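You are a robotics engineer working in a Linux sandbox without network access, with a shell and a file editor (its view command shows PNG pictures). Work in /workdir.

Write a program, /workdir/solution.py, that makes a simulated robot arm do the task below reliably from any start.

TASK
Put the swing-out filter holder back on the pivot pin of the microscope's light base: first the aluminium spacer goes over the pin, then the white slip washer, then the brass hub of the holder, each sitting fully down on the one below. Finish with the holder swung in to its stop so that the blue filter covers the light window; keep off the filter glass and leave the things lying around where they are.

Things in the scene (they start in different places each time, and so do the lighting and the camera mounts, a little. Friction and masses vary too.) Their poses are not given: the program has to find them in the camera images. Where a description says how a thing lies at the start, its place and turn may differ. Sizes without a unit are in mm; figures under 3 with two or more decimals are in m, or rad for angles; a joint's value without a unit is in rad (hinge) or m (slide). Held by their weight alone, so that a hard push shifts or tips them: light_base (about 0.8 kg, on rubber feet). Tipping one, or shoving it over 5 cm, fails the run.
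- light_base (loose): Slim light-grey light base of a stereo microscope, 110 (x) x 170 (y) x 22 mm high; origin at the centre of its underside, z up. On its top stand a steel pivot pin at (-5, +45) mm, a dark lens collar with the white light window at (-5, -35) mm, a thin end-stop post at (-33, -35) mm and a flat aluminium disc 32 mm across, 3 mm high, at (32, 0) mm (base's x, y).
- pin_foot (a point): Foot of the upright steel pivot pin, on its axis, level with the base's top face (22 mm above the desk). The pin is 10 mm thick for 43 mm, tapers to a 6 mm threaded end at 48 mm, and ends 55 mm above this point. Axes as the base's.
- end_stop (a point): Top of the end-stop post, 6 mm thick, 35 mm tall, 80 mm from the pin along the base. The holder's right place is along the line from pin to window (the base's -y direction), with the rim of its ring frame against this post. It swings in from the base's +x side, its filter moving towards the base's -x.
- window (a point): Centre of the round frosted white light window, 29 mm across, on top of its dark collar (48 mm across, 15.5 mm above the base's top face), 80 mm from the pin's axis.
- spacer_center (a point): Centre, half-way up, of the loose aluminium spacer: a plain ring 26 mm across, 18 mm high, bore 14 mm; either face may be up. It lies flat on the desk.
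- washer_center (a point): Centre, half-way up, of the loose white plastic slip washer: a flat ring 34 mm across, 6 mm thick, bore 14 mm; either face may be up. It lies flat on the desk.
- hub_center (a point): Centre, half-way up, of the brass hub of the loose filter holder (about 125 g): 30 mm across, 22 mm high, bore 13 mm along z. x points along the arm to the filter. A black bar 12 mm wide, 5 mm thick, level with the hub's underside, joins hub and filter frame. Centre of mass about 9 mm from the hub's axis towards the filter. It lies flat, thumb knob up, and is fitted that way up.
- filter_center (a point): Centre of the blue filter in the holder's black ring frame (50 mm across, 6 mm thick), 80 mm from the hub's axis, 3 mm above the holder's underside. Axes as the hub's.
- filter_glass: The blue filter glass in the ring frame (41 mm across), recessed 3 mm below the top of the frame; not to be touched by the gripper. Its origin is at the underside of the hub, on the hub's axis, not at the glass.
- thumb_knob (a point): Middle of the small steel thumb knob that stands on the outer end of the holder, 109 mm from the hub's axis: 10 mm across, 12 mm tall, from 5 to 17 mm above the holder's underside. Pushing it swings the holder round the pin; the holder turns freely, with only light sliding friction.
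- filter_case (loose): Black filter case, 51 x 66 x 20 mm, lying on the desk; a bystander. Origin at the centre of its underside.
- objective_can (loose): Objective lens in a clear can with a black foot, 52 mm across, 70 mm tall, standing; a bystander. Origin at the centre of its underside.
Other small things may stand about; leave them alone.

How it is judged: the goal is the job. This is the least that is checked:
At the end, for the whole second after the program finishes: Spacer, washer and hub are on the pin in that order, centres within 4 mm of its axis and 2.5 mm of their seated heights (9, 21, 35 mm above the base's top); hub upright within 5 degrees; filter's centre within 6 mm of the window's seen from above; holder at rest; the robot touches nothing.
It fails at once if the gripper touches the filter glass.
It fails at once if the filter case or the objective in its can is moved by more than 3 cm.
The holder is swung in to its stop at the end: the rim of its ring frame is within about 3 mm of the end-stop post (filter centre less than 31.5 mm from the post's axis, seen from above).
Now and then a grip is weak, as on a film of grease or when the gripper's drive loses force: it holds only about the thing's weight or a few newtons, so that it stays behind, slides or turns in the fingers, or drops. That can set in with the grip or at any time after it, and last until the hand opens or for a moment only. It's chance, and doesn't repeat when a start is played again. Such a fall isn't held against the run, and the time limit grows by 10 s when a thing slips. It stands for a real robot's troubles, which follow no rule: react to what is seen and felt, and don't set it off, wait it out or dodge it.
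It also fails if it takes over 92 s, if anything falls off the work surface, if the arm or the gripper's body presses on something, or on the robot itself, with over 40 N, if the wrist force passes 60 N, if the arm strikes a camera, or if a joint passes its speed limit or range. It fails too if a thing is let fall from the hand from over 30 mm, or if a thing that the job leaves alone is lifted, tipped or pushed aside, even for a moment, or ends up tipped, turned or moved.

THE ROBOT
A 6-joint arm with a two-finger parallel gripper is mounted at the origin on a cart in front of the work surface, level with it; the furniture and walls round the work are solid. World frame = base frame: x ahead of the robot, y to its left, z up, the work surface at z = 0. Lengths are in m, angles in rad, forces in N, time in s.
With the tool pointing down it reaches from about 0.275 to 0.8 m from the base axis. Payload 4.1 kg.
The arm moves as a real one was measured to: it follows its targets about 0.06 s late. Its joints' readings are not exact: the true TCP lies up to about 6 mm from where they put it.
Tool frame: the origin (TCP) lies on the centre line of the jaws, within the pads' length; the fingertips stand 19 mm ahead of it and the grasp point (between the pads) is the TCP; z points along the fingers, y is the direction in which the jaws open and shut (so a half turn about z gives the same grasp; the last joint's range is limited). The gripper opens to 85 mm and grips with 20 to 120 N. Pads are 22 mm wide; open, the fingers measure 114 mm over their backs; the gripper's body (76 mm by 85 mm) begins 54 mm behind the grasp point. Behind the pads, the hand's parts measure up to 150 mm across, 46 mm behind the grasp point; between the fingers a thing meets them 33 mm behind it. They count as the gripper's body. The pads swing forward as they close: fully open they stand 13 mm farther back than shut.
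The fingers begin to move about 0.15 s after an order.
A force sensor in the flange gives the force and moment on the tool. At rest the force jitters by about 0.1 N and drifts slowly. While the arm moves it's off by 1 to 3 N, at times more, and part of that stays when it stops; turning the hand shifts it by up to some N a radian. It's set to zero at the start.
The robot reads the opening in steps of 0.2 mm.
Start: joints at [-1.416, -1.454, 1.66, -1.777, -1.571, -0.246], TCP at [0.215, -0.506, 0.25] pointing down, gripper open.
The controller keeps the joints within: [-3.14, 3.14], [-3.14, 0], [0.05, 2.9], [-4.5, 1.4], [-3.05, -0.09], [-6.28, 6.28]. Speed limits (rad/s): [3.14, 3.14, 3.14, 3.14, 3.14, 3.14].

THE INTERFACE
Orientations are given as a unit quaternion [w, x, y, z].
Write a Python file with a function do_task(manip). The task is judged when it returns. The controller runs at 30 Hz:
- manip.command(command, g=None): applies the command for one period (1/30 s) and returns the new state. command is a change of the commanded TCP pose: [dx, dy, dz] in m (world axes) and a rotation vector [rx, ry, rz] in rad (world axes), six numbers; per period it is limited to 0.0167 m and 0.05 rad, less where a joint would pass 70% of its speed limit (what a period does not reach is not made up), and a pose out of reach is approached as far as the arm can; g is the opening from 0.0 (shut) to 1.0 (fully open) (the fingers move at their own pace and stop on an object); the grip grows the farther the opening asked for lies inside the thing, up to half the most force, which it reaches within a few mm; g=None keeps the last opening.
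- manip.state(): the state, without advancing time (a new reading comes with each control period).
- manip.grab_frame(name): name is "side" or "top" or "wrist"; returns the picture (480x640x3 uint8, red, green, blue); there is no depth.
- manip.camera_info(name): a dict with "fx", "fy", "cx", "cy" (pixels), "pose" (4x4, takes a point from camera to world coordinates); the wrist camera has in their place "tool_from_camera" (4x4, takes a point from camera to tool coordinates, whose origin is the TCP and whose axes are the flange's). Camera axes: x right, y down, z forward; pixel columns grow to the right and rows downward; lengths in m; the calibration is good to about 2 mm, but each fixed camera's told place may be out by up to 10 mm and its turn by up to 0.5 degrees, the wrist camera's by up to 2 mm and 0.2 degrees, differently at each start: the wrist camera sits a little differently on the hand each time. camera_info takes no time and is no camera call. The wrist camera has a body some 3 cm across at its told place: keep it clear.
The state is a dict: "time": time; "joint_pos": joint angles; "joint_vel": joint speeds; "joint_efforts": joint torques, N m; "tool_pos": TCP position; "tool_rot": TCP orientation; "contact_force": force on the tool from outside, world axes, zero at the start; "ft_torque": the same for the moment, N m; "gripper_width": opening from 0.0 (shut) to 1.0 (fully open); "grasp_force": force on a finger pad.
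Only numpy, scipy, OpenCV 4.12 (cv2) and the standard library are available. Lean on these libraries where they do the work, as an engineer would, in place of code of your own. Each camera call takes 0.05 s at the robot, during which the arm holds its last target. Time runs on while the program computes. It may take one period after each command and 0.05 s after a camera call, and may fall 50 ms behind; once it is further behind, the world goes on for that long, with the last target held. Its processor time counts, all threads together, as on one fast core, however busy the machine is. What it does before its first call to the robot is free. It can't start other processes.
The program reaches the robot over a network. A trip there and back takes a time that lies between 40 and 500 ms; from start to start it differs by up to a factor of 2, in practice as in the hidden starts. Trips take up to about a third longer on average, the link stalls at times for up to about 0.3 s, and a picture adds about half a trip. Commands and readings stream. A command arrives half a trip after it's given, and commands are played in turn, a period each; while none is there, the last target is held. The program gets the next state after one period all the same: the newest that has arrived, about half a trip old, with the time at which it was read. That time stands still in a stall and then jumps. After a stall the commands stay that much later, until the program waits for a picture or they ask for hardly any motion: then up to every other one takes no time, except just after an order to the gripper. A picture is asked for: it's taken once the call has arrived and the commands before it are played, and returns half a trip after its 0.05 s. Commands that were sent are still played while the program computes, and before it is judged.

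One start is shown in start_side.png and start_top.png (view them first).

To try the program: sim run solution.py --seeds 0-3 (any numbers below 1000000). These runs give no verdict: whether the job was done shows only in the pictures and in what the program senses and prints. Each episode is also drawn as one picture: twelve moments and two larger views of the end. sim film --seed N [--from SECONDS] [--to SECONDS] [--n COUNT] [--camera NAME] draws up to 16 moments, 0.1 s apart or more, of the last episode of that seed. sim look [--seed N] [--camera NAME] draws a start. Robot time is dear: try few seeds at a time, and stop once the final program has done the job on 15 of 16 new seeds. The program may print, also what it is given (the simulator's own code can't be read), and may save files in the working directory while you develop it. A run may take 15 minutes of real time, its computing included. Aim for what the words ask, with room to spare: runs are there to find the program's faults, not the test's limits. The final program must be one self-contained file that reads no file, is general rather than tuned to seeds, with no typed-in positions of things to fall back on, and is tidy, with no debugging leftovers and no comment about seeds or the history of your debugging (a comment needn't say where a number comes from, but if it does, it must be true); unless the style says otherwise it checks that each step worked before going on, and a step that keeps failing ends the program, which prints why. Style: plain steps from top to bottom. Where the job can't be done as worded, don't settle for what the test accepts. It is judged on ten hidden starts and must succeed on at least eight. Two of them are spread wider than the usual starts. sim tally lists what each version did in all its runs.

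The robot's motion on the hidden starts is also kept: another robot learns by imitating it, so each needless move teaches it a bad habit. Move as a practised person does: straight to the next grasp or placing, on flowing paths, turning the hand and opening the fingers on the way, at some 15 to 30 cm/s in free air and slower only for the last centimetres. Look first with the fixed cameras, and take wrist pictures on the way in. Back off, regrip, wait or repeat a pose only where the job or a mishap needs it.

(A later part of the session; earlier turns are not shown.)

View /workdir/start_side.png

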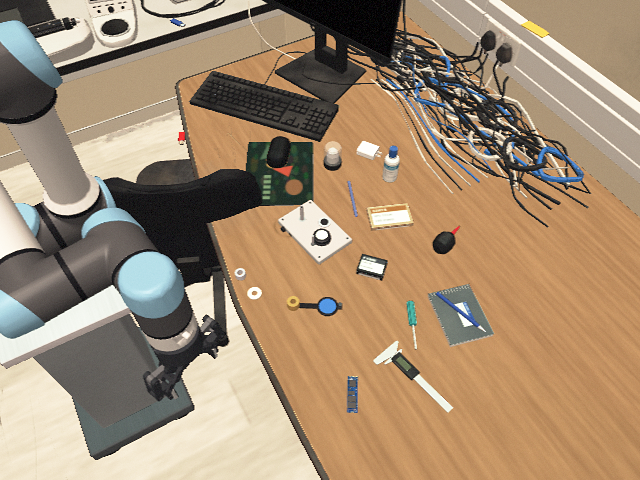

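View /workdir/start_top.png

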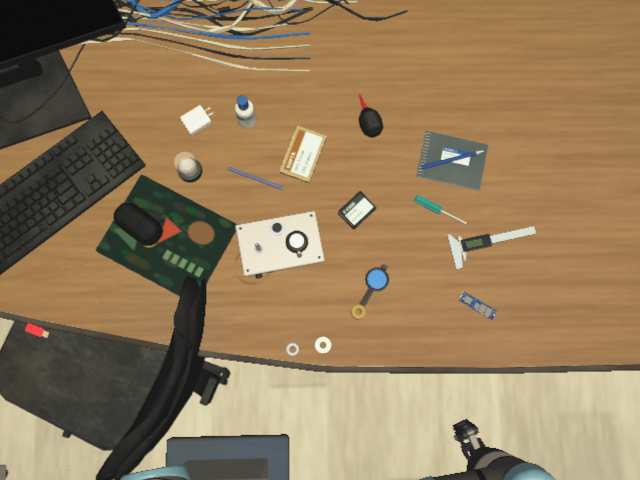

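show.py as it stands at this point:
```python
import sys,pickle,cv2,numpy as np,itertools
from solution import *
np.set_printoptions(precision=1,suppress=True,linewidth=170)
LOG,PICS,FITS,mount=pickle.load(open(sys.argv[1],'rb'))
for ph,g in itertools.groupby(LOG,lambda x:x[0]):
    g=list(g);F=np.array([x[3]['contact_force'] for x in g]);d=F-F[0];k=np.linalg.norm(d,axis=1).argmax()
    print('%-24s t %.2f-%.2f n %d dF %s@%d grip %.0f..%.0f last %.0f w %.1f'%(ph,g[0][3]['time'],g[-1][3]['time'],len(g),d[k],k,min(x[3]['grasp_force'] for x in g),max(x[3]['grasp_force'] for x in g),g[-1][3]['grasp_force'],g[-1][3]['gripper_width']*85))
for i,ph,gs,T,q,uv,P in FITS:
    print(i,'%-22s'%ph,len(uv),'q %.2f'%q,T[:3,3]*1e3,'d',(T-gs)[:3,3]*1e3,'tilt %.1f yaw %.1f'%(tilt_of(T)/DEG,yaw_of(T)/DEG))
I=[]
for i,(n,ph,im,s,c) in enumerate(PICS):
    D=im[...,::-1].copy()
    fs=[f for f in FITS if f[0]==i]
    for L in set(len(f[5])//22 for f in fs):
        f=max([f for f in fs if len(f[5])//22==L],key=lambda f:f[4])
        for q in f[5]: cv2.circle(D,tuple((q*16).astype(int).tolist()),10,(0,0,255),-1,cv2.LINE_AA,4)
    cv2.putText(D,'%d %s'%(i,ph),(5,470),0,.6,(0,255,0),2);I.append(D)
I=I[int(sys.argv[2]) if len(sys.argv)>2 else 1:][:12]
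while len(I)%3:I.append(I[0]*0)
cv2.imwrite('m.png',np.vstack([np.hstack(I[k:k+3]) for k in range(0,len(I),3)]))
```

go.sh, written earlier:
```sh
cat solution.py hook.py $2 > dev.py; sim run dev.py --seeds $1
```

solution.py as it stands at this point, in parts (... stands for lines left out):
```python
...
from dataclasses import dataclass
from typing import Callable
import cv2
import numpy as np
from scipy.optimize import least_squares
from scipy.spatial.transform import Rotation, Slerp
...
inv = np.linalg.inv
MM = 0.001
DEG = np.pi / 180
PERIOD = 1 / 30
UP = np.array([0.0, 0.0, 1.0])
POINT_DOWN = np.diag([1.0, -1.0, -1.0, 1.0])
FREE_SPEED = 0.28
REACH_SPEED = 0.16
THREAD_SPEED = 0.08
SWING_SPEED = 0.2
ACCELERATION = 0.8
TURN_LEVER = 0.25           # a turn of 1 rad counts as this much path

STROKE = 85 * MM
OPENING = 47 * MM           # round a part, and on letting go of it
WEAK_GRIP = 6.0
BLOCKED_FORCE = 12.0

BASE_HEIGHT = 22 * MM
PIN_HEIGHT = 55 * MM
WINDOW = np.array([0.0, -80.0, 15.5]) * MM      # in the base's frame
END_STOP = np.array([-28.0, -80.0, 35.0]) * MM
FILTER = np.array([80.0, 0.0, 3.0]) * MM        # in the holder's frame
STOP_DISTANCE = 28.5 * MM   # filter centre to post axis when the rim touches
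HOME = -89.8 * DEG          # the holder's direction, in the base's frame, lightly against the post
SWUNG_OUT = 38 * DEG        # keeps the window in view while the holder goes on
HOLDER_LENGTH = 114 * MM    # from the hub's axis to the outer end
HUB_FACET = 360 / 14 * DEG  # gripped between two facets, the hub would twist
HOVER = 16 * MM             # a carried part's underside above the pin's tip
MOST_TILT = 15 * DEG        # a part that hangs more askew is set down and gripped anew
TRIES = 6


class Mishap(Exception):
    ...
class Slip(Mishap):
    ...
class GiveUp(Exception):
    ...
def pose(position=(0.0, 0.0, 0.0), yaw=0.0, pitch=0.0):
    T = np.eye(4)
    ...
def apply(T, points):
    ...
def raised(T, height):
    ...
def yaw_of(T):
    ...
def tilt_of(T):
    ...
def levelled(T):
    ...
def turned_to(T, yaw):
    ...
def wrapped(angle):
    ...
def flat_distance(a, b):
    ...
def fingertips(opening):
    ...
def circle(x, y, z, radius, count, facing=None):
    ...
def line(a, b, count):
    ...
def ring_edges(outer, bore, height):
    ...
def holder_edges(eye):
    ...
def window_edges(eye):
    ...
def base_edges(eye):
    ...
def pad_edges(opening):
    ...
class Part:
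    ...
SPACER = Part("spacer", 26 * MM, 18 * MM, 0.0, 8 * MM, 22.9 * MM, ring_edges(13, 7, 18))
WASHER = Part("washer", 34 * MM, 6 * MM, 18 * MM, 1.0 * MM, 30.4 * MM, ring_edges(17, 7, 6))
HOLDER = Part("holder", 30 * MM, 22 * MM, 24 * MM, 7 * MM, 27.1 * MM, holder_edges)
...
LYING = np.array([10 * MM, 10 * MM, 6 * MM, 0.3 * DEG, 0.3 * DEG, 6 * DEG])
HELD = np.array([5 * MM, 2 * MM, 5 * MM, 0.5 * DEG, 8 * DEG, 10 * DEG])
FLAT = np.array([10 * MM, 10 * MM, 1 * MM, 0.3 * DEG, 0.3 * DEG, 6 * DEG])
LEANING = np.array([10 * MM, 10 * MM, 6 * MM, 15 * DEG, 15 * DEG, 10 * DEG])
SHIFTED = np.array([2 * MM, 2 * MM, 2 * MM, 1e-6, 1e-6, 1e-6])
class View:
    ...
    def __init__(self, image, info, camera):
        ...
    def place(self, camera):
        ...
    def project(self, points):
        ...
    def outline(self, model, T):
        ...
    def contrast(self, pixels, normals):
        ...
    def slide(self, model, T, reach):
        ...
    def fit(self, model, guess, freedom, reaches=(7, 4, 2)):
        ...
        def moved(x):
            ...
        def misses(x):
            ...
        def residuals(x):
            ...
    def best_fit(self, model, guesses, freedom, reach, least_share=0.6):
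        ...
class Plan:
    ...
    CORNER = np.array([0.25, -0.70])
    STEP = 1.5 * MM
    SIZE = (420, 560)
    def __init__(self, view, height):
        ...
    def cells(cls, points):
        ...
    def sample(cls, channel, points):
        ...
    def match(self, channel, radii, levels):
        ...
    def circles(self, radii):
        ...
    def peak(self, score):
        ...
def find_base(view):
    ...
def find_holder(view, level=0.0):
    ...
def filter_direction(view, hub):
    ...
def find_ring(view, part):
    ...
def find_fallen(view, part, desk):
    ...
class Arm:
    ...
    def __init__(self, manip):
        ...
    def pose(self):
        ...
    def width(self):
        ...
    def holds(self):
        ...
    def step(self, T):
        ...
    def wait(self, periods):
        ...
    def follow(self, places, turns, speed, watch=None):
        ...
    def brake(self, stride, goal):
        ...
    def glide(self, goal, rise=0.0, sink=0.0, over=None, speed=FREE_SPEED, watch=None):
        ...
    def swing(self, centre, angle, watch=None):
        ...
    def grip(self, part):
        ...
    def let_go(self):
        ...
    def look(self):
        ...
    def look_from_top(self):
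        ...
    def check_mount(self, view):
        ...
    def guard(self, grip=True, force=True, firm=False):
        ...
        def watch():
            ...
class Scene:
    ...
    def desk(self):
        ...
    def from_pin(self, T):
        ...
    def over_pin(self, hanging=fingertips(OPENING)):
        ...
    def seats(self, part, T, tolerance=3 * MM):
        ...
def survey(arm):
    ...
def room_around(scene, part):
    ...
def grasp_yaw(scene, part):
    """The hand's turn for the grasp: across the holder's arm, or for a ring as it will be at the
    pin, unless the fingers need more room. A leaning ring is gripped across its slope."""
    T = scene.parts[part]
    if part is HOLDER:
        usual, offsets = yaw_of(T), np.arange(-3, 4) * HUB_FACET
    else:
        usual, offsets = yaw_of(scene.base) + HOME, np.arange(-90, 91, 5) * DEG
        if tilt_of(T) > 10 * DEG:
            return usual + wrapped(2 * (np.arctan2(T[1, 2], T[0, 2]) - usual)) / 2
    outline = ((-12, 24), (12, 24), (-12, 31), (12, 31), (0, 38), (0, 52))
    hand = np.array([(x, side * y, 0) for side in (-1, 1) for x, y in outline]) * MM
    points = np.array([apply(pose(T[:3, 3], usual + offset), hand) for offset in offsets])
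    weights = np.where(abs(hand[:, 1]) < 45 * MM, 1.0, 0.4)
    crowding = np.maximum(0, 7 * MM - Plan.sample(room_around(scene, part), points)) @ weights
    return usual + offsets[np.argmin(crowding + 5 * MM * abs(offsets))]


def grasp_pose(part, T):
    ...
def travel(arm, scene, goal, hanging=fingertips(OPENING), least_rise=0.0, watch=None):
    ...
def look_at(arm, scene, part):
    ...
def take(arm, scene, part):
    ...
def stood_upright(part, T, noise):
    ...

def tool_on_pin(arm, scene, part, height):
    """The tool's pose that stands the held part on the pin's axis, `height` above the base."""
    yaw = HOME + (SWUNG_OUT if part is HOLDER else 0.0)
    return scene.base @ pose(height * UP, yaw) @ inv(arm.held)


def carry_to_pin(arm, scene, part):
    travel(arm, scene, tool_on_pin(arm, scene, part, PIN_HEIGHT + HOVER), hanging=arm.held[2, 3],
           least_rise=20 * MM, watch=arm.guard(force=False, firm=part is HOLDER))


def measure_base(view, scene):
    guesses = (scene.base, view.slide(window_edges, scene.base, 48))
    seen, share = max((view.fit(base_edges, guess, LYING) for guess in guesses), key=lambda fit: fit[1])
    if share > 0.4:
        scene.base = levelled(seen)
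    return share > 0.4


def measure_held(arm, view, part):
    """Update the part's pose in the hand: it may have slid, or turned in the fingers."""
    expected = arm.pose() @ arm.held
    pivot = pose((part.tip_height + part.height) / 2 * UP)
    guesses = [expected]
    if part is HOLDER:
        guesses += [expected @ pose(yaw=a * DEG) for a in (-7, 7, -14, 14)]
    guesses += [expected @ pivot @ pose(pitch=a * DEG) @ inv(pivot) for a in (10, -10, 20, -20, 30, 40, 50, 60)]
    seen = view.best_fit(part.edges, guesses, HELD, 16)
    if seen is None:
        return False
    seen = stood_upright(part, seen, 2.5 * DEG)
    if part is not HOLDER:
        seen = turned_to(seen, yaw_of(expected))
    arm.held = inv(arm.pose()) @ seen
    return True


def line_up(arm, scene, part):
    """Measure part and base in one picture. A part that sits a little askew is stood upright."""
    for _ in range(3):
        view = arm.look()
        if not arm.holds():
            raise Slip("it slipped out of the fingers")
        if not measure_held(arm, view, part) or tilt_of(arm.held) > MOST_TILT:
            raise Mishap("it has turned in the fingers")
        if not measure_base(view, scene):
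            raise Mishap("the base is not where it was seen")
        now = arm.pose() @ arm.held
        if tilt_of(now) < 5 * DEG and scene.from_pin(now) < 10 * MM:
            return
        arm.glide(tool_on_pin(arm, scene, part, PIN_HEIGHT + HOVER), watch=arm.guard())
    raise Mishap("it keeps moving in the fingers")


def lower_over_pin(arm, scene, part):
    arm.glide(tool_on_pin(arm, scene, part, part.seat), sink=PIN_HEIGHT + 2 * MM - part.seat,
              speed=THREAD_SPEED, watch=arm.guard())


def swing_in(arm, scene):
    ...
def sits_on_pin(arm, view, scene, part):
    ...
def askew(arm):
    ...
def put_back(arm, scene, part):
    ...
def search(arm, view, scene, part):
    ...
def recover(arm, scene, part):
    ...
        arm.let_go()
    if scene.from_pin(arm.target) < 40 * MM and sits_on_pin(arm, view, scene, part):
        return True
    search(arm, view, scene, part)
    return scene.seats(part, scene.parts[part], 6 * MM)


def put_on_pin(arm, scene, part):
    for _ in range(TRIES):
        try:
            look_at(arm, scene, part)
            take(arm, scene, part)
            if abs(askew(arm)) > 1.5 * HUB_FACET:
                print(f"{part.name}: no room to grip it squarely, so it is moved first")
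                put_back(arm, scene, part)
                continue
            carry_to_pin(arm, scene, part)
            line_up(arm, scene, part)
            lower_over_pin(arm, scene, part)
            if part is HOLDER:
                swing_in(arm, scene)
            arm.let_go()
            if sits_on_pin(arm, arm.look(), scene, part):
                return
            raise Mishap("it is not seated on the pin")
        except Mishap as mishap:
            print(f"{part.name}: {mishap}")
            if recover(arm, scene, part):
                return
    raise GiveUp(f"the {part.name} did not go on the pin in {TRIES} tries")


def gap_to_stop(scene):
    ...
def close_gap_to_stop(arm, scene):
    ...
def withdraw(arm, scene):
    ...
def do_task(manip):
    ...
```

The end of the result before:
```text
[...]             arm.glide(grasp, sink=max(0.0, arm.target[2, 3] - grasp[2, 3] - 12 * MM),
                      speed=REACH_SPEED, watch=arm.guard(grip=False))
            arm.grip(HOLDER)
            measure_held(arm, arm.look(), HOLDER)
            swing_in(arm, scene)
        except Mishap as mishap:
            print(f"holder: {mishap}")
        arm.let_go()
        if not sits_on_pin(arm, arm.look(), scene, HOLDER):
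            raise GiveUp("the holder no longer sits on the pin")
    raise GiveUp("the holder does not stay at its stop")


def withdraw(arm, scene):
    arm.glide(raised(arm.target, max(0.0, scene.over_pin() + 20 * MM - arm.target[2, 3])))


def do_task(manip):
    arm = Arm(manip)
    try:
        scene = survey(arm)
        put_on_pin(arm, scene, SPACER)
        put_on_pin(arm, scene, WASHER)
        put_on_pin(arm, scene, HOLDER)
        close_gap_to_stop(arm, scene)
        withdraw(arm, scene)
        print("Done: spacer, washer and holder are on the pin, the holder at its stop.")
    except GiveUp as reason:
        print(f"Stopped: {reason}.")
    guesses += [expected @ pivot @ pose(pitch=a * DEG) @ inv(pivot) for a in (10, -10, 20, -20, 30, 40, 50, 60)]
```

```bash
cd /workdir; python3 - <<'E'
s=open('solution.py').read()
def rep(a,b):
    global s
    assert s.count(a)==1,(s.count(a),a); s=s.replace(a,b)
def between(a,b,new):
    global s
    i=s.index(a);j=s.index(b,i);s=s[:i]+new+s[j:]
rep("""        usual, offsets = yaw_of(T), np.arange(-3, 4) * HUB_FACET
""","""        facets = 2 if T is scene.origins[HOLDER] else 3
        usual, offsets = yaw_of(T), np.arange(-facets, facets + 1) * HUB_FACET
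""")
rep("> 1.5 * HUB_FACET","> 2.5 * HUB_FACET")
rep("if not measure_base(view, scene):","if not measure_base(view, scene) and part is SPACER:")
rep('''def measure_base(view, scene):
''','''def measure_base(view, scene):
    """Update the base's pose, if enough of it is in view; otherwise its last pose stands."""
''')
rep('''    guesses += [expected @ pivot @ pose(pitch=a * DEG) @ inv(pivot) for a in (10, -10, 20, -20, 30, 40, 50, 60)]
''','''    guesses += [expected @ pivot @ pose(pitch=a * DEG) @ inv(pivot)
                for a in (10, -10, 20, -20, 30, 40, 50, 60)]
''')
between("def carry_to_pin","def measure_base",'''def carry_to_pin(arm, scene, part):
    """Lift the part over the pin. The holder droops in a weak grip: it is then carried on only if
    it still hangs level and the grip is firm again or the pin is near."""
    try:
        travel(arm, scene, tool_on_pin(arm, scene, part, PIN_HEIGHT + HOVER), arm.held[2, 3],
               least_rise=20 * MM, watch=arm.guard(force=False, firm=part is HOLDER))
    except Slip as slip:
        level = arm.holds() and measure_held(arm, arm.look(), part) and tilt_of(arm.held) < MOST_TILT
        if not level or (arm.state["grasp_force"] < WEAK_GRIP and scene.from_pin(arm.target) > 50 * MM):
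            raise
        print(f"{part.name}: {slip}, but it is still held well enough")
        travel(arm, scene, tool_on_pin(arm, scene, part, PIN_HEIGHT + HOVER), arm.held[2, 3],
               watch=arm.guard(force=False))


''')
rep("WEAK_GRIP = 6.0\nBLOCKED_FORCE = 12.0","WEAK_GRIP = 6.0             # N on a pad\nBLOCKED_FORCE = 12.0        # N at the wrist")
rep('''def put_on_pin(arm, scene, part):
''','''def put_on_pin(arm, scene, part):
    """Fetch one part and seat it; the holder is swung in before the hand lets go of it."""
''')
open('solution.py','w').write(s)
E
cat > sab.py <<'E'

PLAN={'holder':[('carry_to_pin',.22,1.55,400),('carry_to_pin',.62,5,4),('lower_over_pin',0,5,4)]}
E
ls rec > before; sh go.sh 11-12 sab.py sab2.py;  for f in $(ls rec | grep -vxFf before); do echo $f; python3 show.py rec/$f 7| grep 'holder\|gap\|swing' | grep -v ' 176 q\|^line_up\|^sits\|^withd\|q 0.[0-3]'; done
```

```text
seed 11: ran (26.42 s, 0.62 s of it while the program computed)
  peaks (forces smoothed over 0.04 s; joint_speed as a share of its limit): {'wrist_N': 5.06, 'joint_speed': 0.33}
  printed:
    SAB holder ('carry_to_pin', 0.22, 1.55, 400) 15.8
    holder: the grip has gone weak
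    SAB holder ('carry_to_pin', 0.62, 5, 4) 20.0
    holder: the grip has gone weak
    Stopped: the holder is nowhere to be seen the right way up.
    mount [ 0.5 -0.4 -0.9] True gap 213.40 t 25.0
    rec/21634521.pkl
seed 12: ran (26.16 s, 0.44 s of it while the program computed)
  peaks (forces smoothed over 0.04 s; joint_speed as a share of its limit): {'wrist_N': 7.19, 'joint_speed': 0.35}
  printed:
    SAB holder ('carry_to_pin', 0.22, 1.55, 400) 15.5
    holder: the grip has gone weak
    SAB holder ('carry_to_pin', 0.62, 5, 4) 20.0
    holder: the grip has gone weak
    Stopped: the holder is nowhere to be seen the right way up.
    mount [-1.9  0.3  0.9] True gap 156.95 t 24.7
    rec/21634190.pkl
seed 11 drawn, picture: /workdir/pics/film_18_11.png
seed 12 drawn, picture: /workdir/pics/film_18_12.png
2 run
21634190.pkl
look_at:holder           t 12.17-14.23 n 63 dF [ 2.6  3.2 -0.9]@26 grip 0..0 last 0 w 47.0
take:holder              t 14.43-15.46 n 32 dF [ 0.1 -0.8 -1.6]@18 grip 0..29 last 29 w 27.7
carry_to_pin:holder      t 15.49-15.89 n 13 dF [-0.2  0.1 -4.9]@8 grip 0..32 last 0 w 28.7
recover:holder           t 16.18-16.21 n 2 dF [ 0.  -0.1  0.1]@1 grip 0..0 last 0 w 28.7
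put_back:holder          t 16.36-17.33 n 30 dF [ 0.5  0.7 -0.7]@6 grip 0..0 last 0 w 32.1
look_at:holder           t 17.36-18.00 n 20 dF [0.1 0.1 2. ]@16 grip 0..0 last 0 w 47.0
take:holder              t 18.22-19.22 n 31 dF [0.5 4.4 9.9]@30 grip 0..15 last 15 w 28.2
carry_to_pin:holder      t 19.25-20.48 n 38 dF [ 0.6 -0.2 -5.6]@11 grip 0..32 last 0 w 27.3
recover:holder           t 20.77-21.16 n 9 dF [ 0.2 -0.1 -0.2]@5 grip 0..0 last 0 w 29.5
search:holder            t 21.19-24.66 n 101 dF [1.4 2.4 1.6]@58 grip 0..0 last 0 w 47.0
7 look_at:holder         138 q 0.97 [ 456.1 -404.2    0.8] d [-1.6 -1.9 -0.1] tilt 0.1 yaw -31.8
8 carry_to_pin:holder    139 q 0.71 [ 455.7 -403.2    6.5] d [ -0.9   0.5 -13.2] tilt 4.1 yaw -32.2
8 carry_to_pin:holder    139 q 0.97 [ 455.4 -403.6    0.6] d [ -1.7   0.4 -19.7] tilt 0.2 yaw -31.8
9 recover:holder         139 q 0.96 [ 455.6 -403.8    0.7] d [ 0.2 -0.3  0.3] tilt 0.1 yaw -31.8
10 look_at:holder         139 q 0.97 [ 455.6 -403.7    0.7] d [-0.3  0.1 -0.7] tilt 0.1 yaw -31.8
21634521.pkl
look_at:holder           t 12.44-14.43 n 61 dF [ 3.1  3.5 -0.3]@25 grip 0..0 last 0 w 47.0
take:holder              t 14.64-15.78 n 35 dF [-0.4 -0.1  3.3]@34 grip 0..25 last 25 w 27.9
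carry_to_pin:holder      t 15.82-16.32 n 16 dF [ 0.5 -0.5 -4.5]@13 grip 0..32 last 0 w 28.7
recover:holder           t 16.73-17.29 n 9 dF [ 0.1 -0.2  0.1]@4 grip 0..0 last 0 w 32.1
look_at:holder           t 17.33-17.80 n 15 dF [-0.3 -0.1  1.4]@11 grip 0..0 last 0 w 47.0
take:holder              t 18.01-19.11 n 34 dF [-0.4 -0.6 -1.3]@13 grip 0..0 last 0 w 28.9
carry_to_pin:holder      t 19.14-20.50 n 42 dF [-0.2 -0.3 -6.1]@13 grip 0..32 last 0 w 27.4
recover:holder           t 20.96-21.33 n 9 dF [ 0.2 -0.5 -0. ]@6 grip 0..0 last 0 w 31.8
search:holder            t 21.37-24.98 n 105 dF [-2.6 -1.8  2.5]@31 grip 0..0 last 0 w 47.0
7 look_at:holder         139 q 0.95 [ 446.5 -383.9    0.7] d [-0.5 -0.5  0.2] tilt 0.2 yaw -56.7
9 recover:holder         139 q 0.94 [ 446.1 -383.3    0.7] d [-0.4  0.2 -0.9] tilt 0.1 yaw -56.8
9 search:holder          139 q 0.94 [ 446.1 -383.3    0.7] d [-0.4  0.2 -0.9] tilt 0.1 yaw -56.8
10 look_at:holder         139 q 0.95 [ 446.1 -383.3    0.5] d [-0.4  0.2 -1. ] tilt 0.2 yaw -56.8
```

```bash
cd /workdir; python3 - <<'E'
import pickle,cv2,numpy as np
R=[]
for f in ('21634521','21634190'):
    L,P,F,m=pickle.load(open(f'rec/{f}.pkl','rb'));R.append(np.hstack([p[2][...,::-1] for p in P[-3:]]))
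cv2.imwrite('m.png',np.vstack(R))
E
```

View /workdir/m.png

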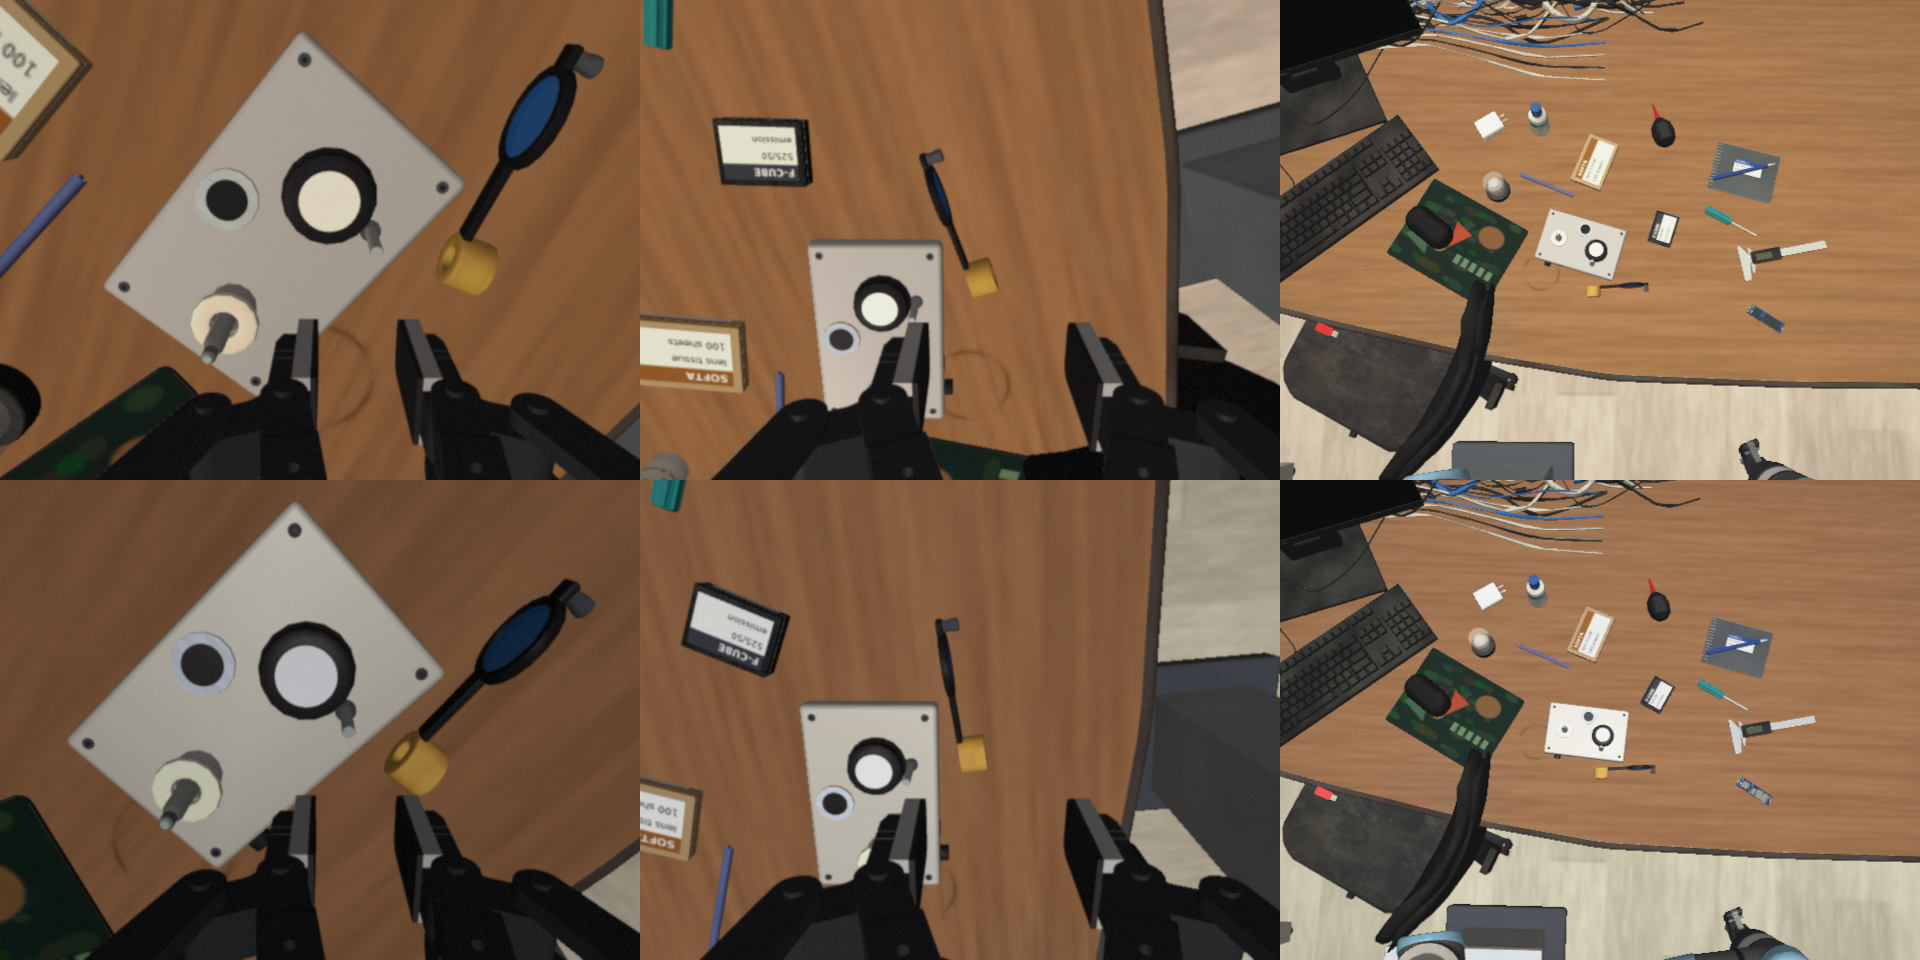

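```bash
cd /workdir; cat > sab.py <<'E'

PLAN={'holder':[('lower_over_pin',0,5,4)]}
_gy=grasp_yaw;OFF=[3,-2]
def grasp_yaw(scene,part):
    if part is HOLDER and OFF: return yaw_of(scene.parts[part])+OFF.pop(0)*HUB_FACET
    return _gy(scene,part)
E
ls rec > before; sh go.sh 13 sab.py sab2.py;  for f in $(ls rec | grep -vxFf before); do echo $f; python3 show.py rec/$f 7| grep 'holder\|gap\|swing' ; done
```

```text
seed 13: ran (33.25 s, 0.28 s of it while the program computed)
  peaks (forces smoothed over 0.04 s; joint_speed as a share of its limit): {'wrist_N': 5.16, 'joint_speed': 0.35}
  printed:
    holder: no room to grip it squarely, so it is moved first
    SAB holder ('lower_over_pin', 0, 5, 4) 25.5
    holder: it slipped out of the fingers
    holder: 57.4 mm short of its stop
    Done: spacer, washer and holder are on the pin, the holder at its stop.
    mount [-1.  -0.9  0.3] True gap 0.33 t 31.9
    rec/21643048.pkl
seed 13 drawn, picture: /workdir/pics/film_19_13.png
1 run
21643048.pkl
look_at:holder           t 12.55-14.34 n 55 dF [2.5 2.7 1.8]@13 grip 0..0 last 0 w 47.0
take:holder              t 14.67-17.60 n 89 dF [ 1.  -0.7 12.8]@88 grip 0..23 last 23 w 29.0
put_back:holder          t 17.62-18.59 n 30 dF [-0.4 -0.7 -7.9]@6 grip 31..44 last 31 w 27.7
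look_at:holder           t 18.63-20.47 n 56 dF [-3.9  1.4  0.9]@45 grip 0..31 last 0 w 47.0
take:holder              t 20.67-23.56 n 88 dF [-0.2  5.  10.5]@87 grip 0..25 last 25 w 28.4
carry_to_pin:holder      t 23.60-25.17 n 48 dF [ 0.8 -0.5 -6.8]@14 grip 37..37 last 37 w 27.9
line_up:holder           t 25.19-25.23 n 2 dF [-0.3  0.5 -1.4]@1 grip 37..37 last 37 w 27.9
lower_over_pin:holder    t 25.79-26.28 n 16 dF [ 0.4 -0.2  1.8]@13 grip 0..37 last 0 w 27.1
recover:holder           t 26.32-26.71 n 9 dF [-0.7 -0.2 -0.1]@1 grip 0..0 last 0 w 30.7
close_gap_to_stop:       t 26.75-29.22 n 75 dF [-1.1 -2.4  2.2]@72 grip 0..31 last 31 w 27.7
swing_in:                t 29.48-31.10 n 50 dF [ 1.5  2.2 -0.6]@42 grip 0..31 last 0 w 39.7
7 look_at:holder         139 q 0.97 [ 446.1 -358.4    1.1] d [-0.7 -1.  -0. ] tilt 0.0 yaw -50.8
8 look_at:holder         139 q 0.97 [ 447.6 -357.6    1.1] d [-0.5 -0.7 -0.6] tilt 0.1 yaw -63.8
9 line_up:holder         139 q 0.76 [ 619.3 -198.8   94.4] d [ 0.  -0.3 -0.2] tilt 0.3 yaw -55.5
9 line_up:holder         139 q 0.38 [ 619.2 -199.    94.5] d [ 0.1  0.1 -0.1] tilt 0.3 yaw -61.8
9 line_up:holder         139 q 0.43 [ 619.2 -198.3   93.8] d [ 0.2  0.8 -0.8] tilt 0.6 yaw -51.0
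9 line_up:holder         139 q 0.42 [ 619.2 -198.8   94.6] d [ 0.1  0.3 -0. ] tilt 0.6 yaw -70.3
9 line_up:holder         139 q 0.37 [ 619.3 -199.    94.6] d [-0.  -0.5  0.1] tilt 0.1 yaw -41.6
9 line_up:holder         139 q 0.43 [ 618.4 -194.8   90.8] d [ 1.2  1.4 -4. ] tilt 5.6 yaw -57.4
9 line_up:holder         139 q 0.34 [ 616.7 -201.9   95.6] d [-0.5 -0.4  0.8] tilt 7.5 yaw -54.9
9 line_up:holder         139 q 0.23 [ 616.7 -191.5   92.5] d [-1.7 -0.5 -2.9] tilt 15.8 yaw -54.3
9 line_up:holder         139 q 0.24 [ 616.  -207.4   96.2] d [ 0.  -1.5  0.8] tilt 21.5 yaw -55.8
9 line_up:holder         138 q 0.18 [ 619.2 -184.9   94.3] d [ 0.4  2.  -2.2] tilt 28.2 yaw -56.4
9 line_up:holder         139 q 0.22 [ 618.6 -191.1  103. ] d [-1.7 -1.9  5.1] tilt 42.3 yaw -54.8
9 line_up:holder         139 q 0.14 [ 608.1 -189.2   91.8] d [ 0.9  2.8 -8. ] tilt 46.7 yaw -56.5
9 line_up:holder         139 q 0.19 [ 610.  -190.3   99.1] d [ 0.2  2.6 -2.7] tilt 58.3 yaw -56.5
9 line_up:holder         176 q 0.82 [ 619.1 -198.7   24.2] d [-0.3 -0.1  0.4] tilt 0.1 yaw -3.8
9 line_up:holder         176 q 0.82 [ 619.1 -198.7   24.2] d [-0.3 -0.1  0.4] tilt 0.1 yaw -3.8
10 sits_on_pin:holder     176 q 0.85 [ 619.4 -198.6   24.2] d [ 0.3  0.1 -0. ] tilt 0.2 yaw -3.8
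10 sits_on_pin:holder     176 q 0.85 [ 619.4 -198.6   24.2] d [ 0.3  0.1 -0. ] tilt 0.2 yaw -3.8
10 sits_on_pin:holder     139 q 0.73 [ 618.4 -197.9   47.8] d [ 0.4  0.3 -0.4] tilt 0.1 yaw -49.7
11 close_gap_to_stop:     139 q 0.96 [ 618.4 -197.7   47.6] d [-0.1  0.3 -0.4] tilt 0.1 yaw -50.1
12 sits_on_pin:holder     176 q 0.72 [ 619.4 -198.5   23.8] d [-0.   0.1 -0.4] tilt 0.0 yaw -3.8
12 sits_on_pin:holder     176 q 0.71 [ 619.4 -198.5   23.8] d [ 1.3 -1.9 -0.4] tilt 0.0 yaw -3.8
12 sits_on_pin:holder     139 q 0.94 [ 619.3 -197.2   47.5] d [-0.1 -0.  -0.3] tilt 0.0 yaw -93.2
```

```bash
cd /workdir; python3 - <<'E'
s=open('solution.py').read()
def rep(a,b):
    global s
    assert s.count(a)==1,(s.count(a),a); s=s.replace(a,b)
rep("HUB_FACET = 360 / 14 * DEG  # gripped between two facets, the hub would twist","HUB_FACET = 45 * DEG        # gripped between these turns, the faceted hub twists in the fingers")
rep("facets = 2 if T is scene.origins[HOLDER] else 3","facets = 1 if T is scene.origins[HOLDER] else 2")
rep("> 2.5 * HUB_FACET","> 1.5 * HUB_FACET")
open('solution.py','w').write(s)
E
python3 -m pyflakes solution.py 2>/dev/null; sim run solution.py --seeds 100-107
```

```text
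seed 100: ran (22.97 s)
  peaks (forces smoothed over 0.04 s; joint_speed as a share of its limit): {'wrist_N': 6.9, 'joint_speed': 0.36}
  printed:
    Done: spacer, washer and holder are on the pin, the holder at its stop.
seed 101: ran (21.92 s)
  peaks (forces smoothed over 0.04 s; joint_speed as a share of its limit): {'wrist_N': 8.11, 'joint_speed': 0.35}
  printed:
    Done: spacer, washer and holder are on the pin, the holder at its stop.
seed 102: ran (22.47 s)
  peaks (forces smoothed over 0.04 s; joint_speed as a share of its limit): {'wrist_N': 7.02, 'joint_speed': 0.35}
  printed:
    Done: spacer, washer and holder are on the pin, the holder at its stop.
seed 103: ran (23.35 s, 0.07 s of it while the program computed)
  peaks (forces smoothed over 0.04 s; joint_speed as a share of its limit): {'wrist_N': 6.04, 'joint_speed': 0.26}
  printed:
    Done: spacer, washer and holder are on the pin, the holder at its stop.
seed 104: ran (24.36 s, 0.19 s of it while the program computed)
  peaks (forces smoothed over 0.04 s; joint_speed as a share of its limit): {'wrist_N': 8.04, 'joint_speed': 0.37}
  printed:
    washer: it slipped out of the fingers
    Done: spacer, washer and holder are on the pin, the holder at its stop.
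seed 105: ran (21.59 s, 0.11 s of it while the program computed)
  peaks (forces smoothed over 0.04 s; joint_speed as a share of its limit): {'wrist_N': 7.23, 'joint_speed': 0.37}
  printed:
    Done: spacer, washer and holder are on the pin, the holder at its stop.
seed 106: ran (22.48 s, 0.1 s of it while the program computed)
  peaks (forces smoothed over 0.04 s; joint_speed as a share of its limit): {'wrist_N': 5.46, 'joint_speed': 0.34}
  printed:
    Done: spacer, washer and holder are on the pin, the holder at its stop.
seed 107: ran (22.08 s, 0.05 s of it while the program computed)
  peaks (forces smoothed over 0.04 s; joint_speed as a share of its limit): {'wrist_N': 4.76, 'joint_speed': 0.36}
  printed:
    Done: spacer, washer and holder are on the pin, the holder at its stop.
seed 100 drawn, picture: /workdir/pics/film_27_100.png
seed 101 drawn, picture: /workdir/pics/film_27_101.png
seed 102 drawn, picture: /workdir/pics/film_27_102.png
seed 103 drawn, picture: /workdir/pics/film_27_103.png
seed 104 drawn, picture: /workdir/pics/film_27_104.png
seed 105 drawn, picture: /workdir/pics/film_27_105.png
seed 106 drawn, picture: /workdir/pics/film_27_106.png
seed 107 drawn, picture: /workdir/pics/film_27_107.png
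8 run
```

```bash
cd /workdir; sim run solution.py --seeds 108-115 | grep -v drawn; python3 - <<'E'
import glob,cv2,numpy as np
I=[]
for s in range(100,116):
    im=cv2.imread(glob.glob(f'pics/film_*_{s}.png')[0]);w=im[675:,170:470];t=cv2.resize(im[675+60:675+360,700:1100],(400,300))
    I.append(np.hstack([w[:340,:250+30][:,30:],cv2.resize(t,(250,340))[:, :0]]))
cv2.imwrite('m.png',np.vstack([np.hstack(I[k:k+8]) for k in (0,8)]))
T=[cv2.imread(glob.glob(f'pics/film_*_{s}.png')[0])[675+50:675+370,700:1150] for s in range(100,116)]
cv2.imwrite('m2.png',np.vstack([np.hstack(T[k:k+4]) for k in range(0,16,4)]))
E
```

View /workdir/m.png

View /workdir/m2.png

```text
seed 108: ran (21.67 s)
  peaks (forces smoothed over 0.04 s; joint_speed as a share of its limit): {'wrist_N': 7.49, 'joint_speed': 0.28}
  printed:
    Done: spacer, washer and holder are on the pin, the holder at its stop.
seed 109: ran (23.94 s)
  peaks (forces smoothed over 0.04 s; joint_speed as a share of its limit): {'wrist_N': 6.58, 'joint_speed': 0.26}
  printed:
    spacer: it slipped out of the fingers
    Done: spacer, washer and holder are on the pin, the holder at its stop.
seed 110: ran (24.29 s, 0.06 s of it while the program computed)
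  peaks (forces smoothed over 0.04 s; joint_speed as a share of its limit): {'wrist_N': 6.0, 'joint_speed': 0.31}
  printed:
    washer: it slipped out of the fingers
    Done: spacer, washer and holder are on the pin, the holder at its stop.
seed 111: ran (21.77 s)
  peaks (forces smoothed over 0.04 s; joint_speed as a share of its limit): {'wrist_N': 6.52, 'joint_speed': 0.26}
  printed:
    Done: spacer, washer and holder are on the pin, the holder at its stop.
seed 112: ran (21.72 s)
  peaks (forces smoothed over 0.04 s; joint_speed as a share of its limit): {'wrist_N': 5.61, 'joint_speed': 0.27}
  printed:
    Done: spacer, washer and holder are on the pin, the holder at its stop.
seed 113: ran (21.35 s)
  peaks (forces smoothed over 0.04 s; joint_speed as a share of its limit): {'wrist_N': 6.78, 'joint_speed': 0.36}
  printed:
    Done: spacer, washer and holder are on the pin, the holder at its stop.
seed 114: ran (22.05 s)
  peaks (forces smoothed over 0.04 s; joint_speed as a share of its limit): {'wrist_N': 4.55, 'joint_speed': 0.3}
  printed:
    Done: spacer, washer and holder are on the pin, the holder at its stop.
seed 115: ran (20.84 s, 0.05 s of it while the program computed)
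  peaks (forces smoothed over 0.04 s; joint_speed as a share of its limit): {'wrist_N': 5.83, 'joint_speed': 0.27}
  printed:
    Done: spacer, washer and holder are on the pin, the holder at its stop.
8 run
```

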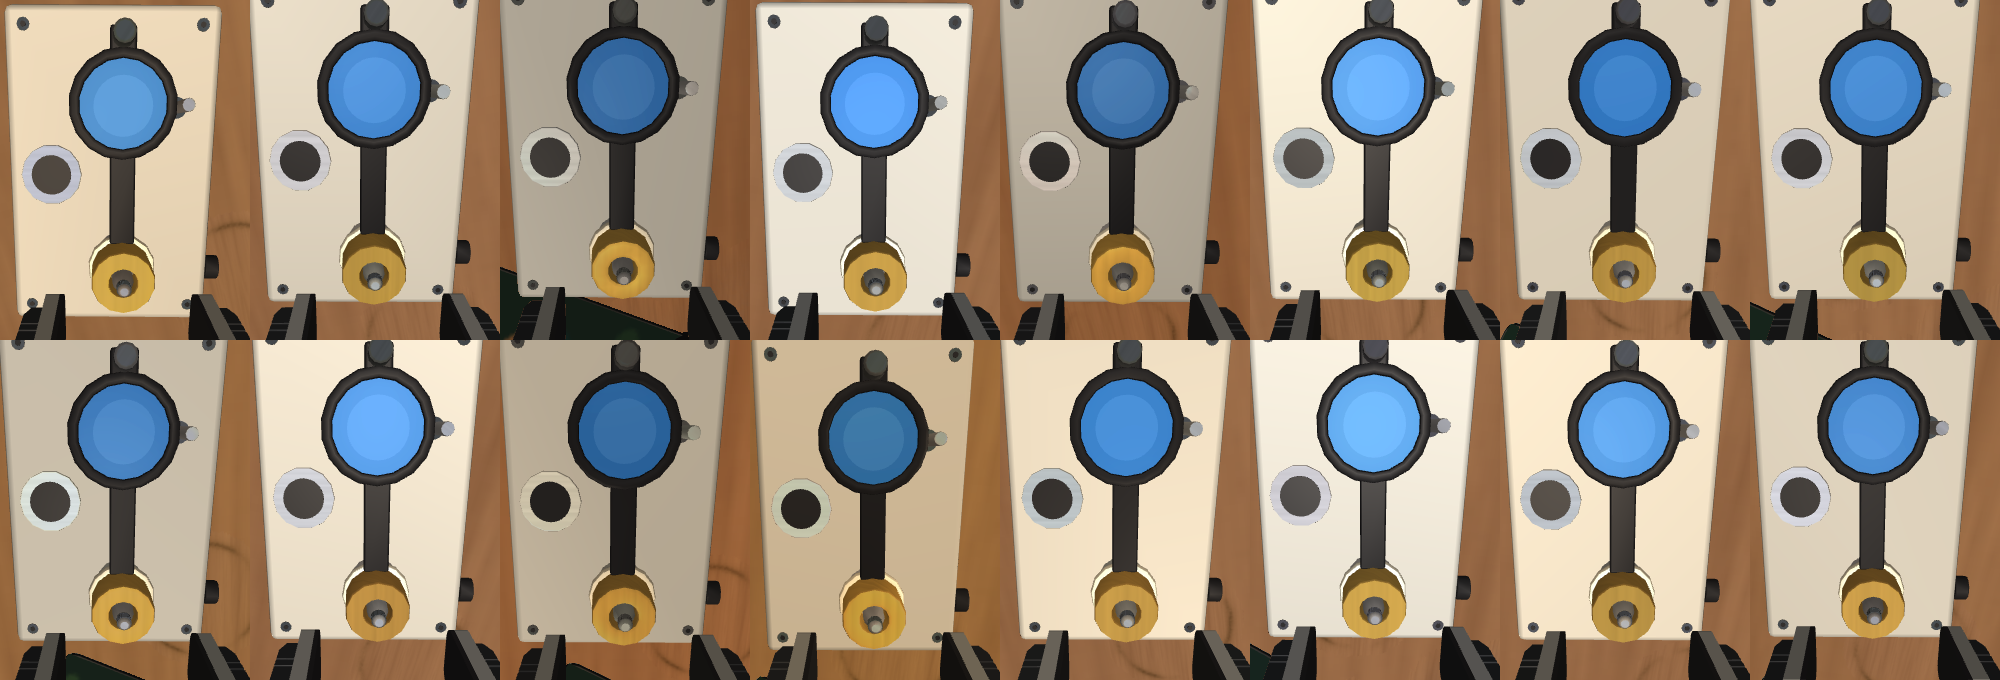

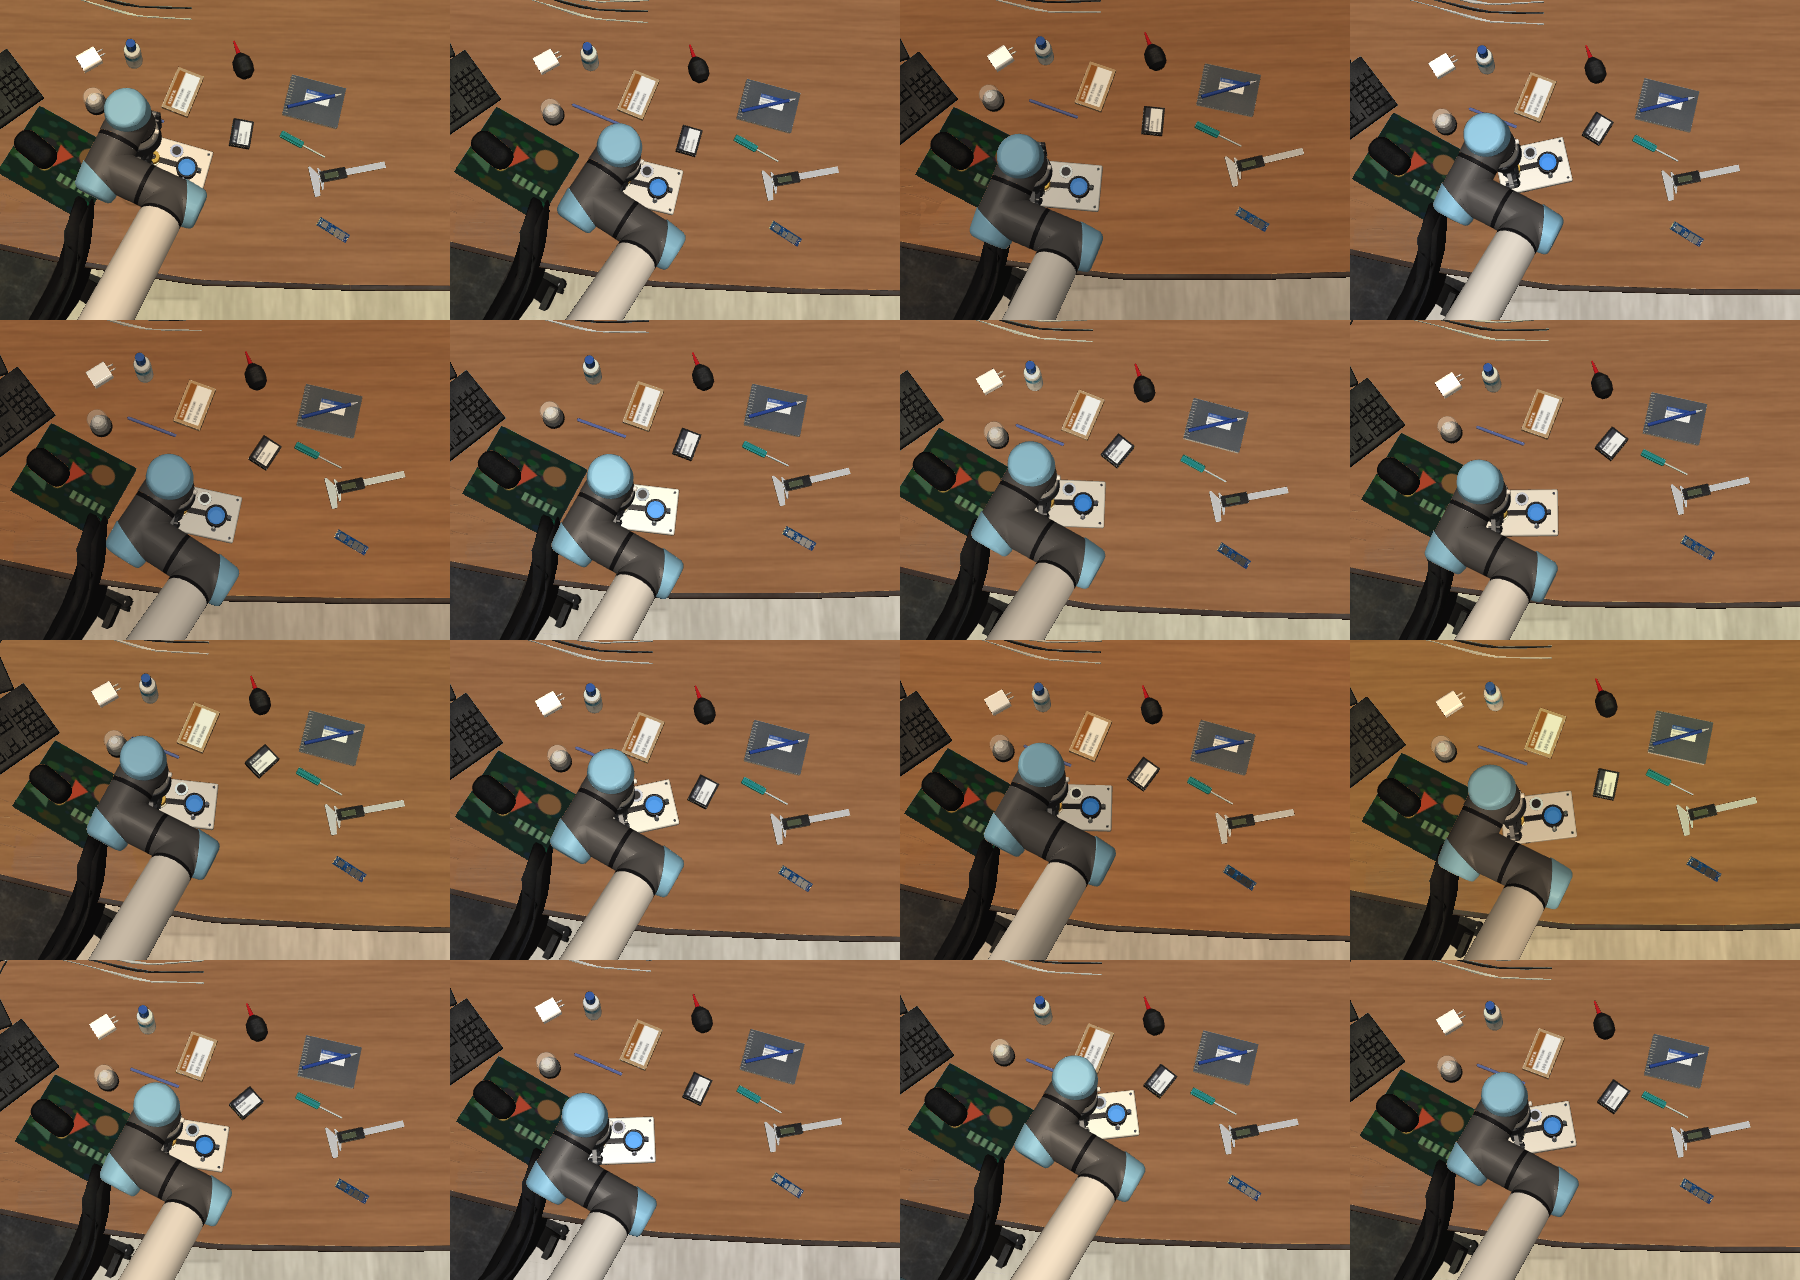

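```bash
cd /workdir; sim tally; mkdir -p dev && mv core.py fit.py g1.* t.py t2.py t3.py probe.py p0.pkl hook.py sab.py sab2.py show.py go.sh dev.py before m.png m2.png rec old looks dev/; ls; grep -n -i "seed\|debug\|open(" solution.py
```

```text
version 1, probe.py: 1 runs, on seeds 0; peak wrist force 0 N, highest fall 0 mm, largest shift of a thing to be left alone 0 mm
version 2, g1.py: 1 runs, on seeds 0; peak wrist force 23 N, highest fall 0 mm, largest shift of a thing to be left alone 0 mm
version 3, dev.py: 1 runs, on seeds 0; peak wrist force 4 N, highest fall 0 mm, largest shift of a thing to be left alone 0 mm
version 4, dev.py: 5 runs, on seeds 0-4; peak wrist force 7 N, highest fall 2 mm, largest shift of a thing to be left alone 0 mm
version 5, dev.py: 1 runs, on seeds 5; peak wrist force 5 N, highest fall 59 mm, largest shift of a thing to be left alone 0 mm
version 6, dev.py: 1 runs, on seeds 6; peak wrist force 3 N, highest fall 0 mm, largest shift of a thing to be left alone 0 mm
version 7, dev.py: 1 runs, on seeds 6; peak wrist force 62 N, highest fall 32 mm, largest shift of a thing to be left alone 0 mm
version 8, dev.py: 1 runs, on seeds 6; peak wrist force 5 N, highest fall 30 mm, largest shift of a thing to be left alone 0 mm
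version 9, dev.py: 4 runs, on seeds 7-10; peak wrist force 7 N, highest fall 0 mm, largest shift of a thing to be left alone 0 mm
version 10, dev.py: 2 runs, on seeds 11-12; peak wrist force 7 N, highest fall 47 mm, largest shift of a thing to be left alone 0 mm
version 11, dev.py: 1 runs, on seeds 13; peak wrist force 5 N, highest fall 20 mm, largest shift of a thing to be left alone 0 mm
version 12, solution.py as it stands: 16 runs, on seeds 100-115; peak wrist force 8 N, highest fall 3 mm, largest shift of a thing to be left alone 0 mm
dev
pics
solution.py
start_side.png
start_top.png
```

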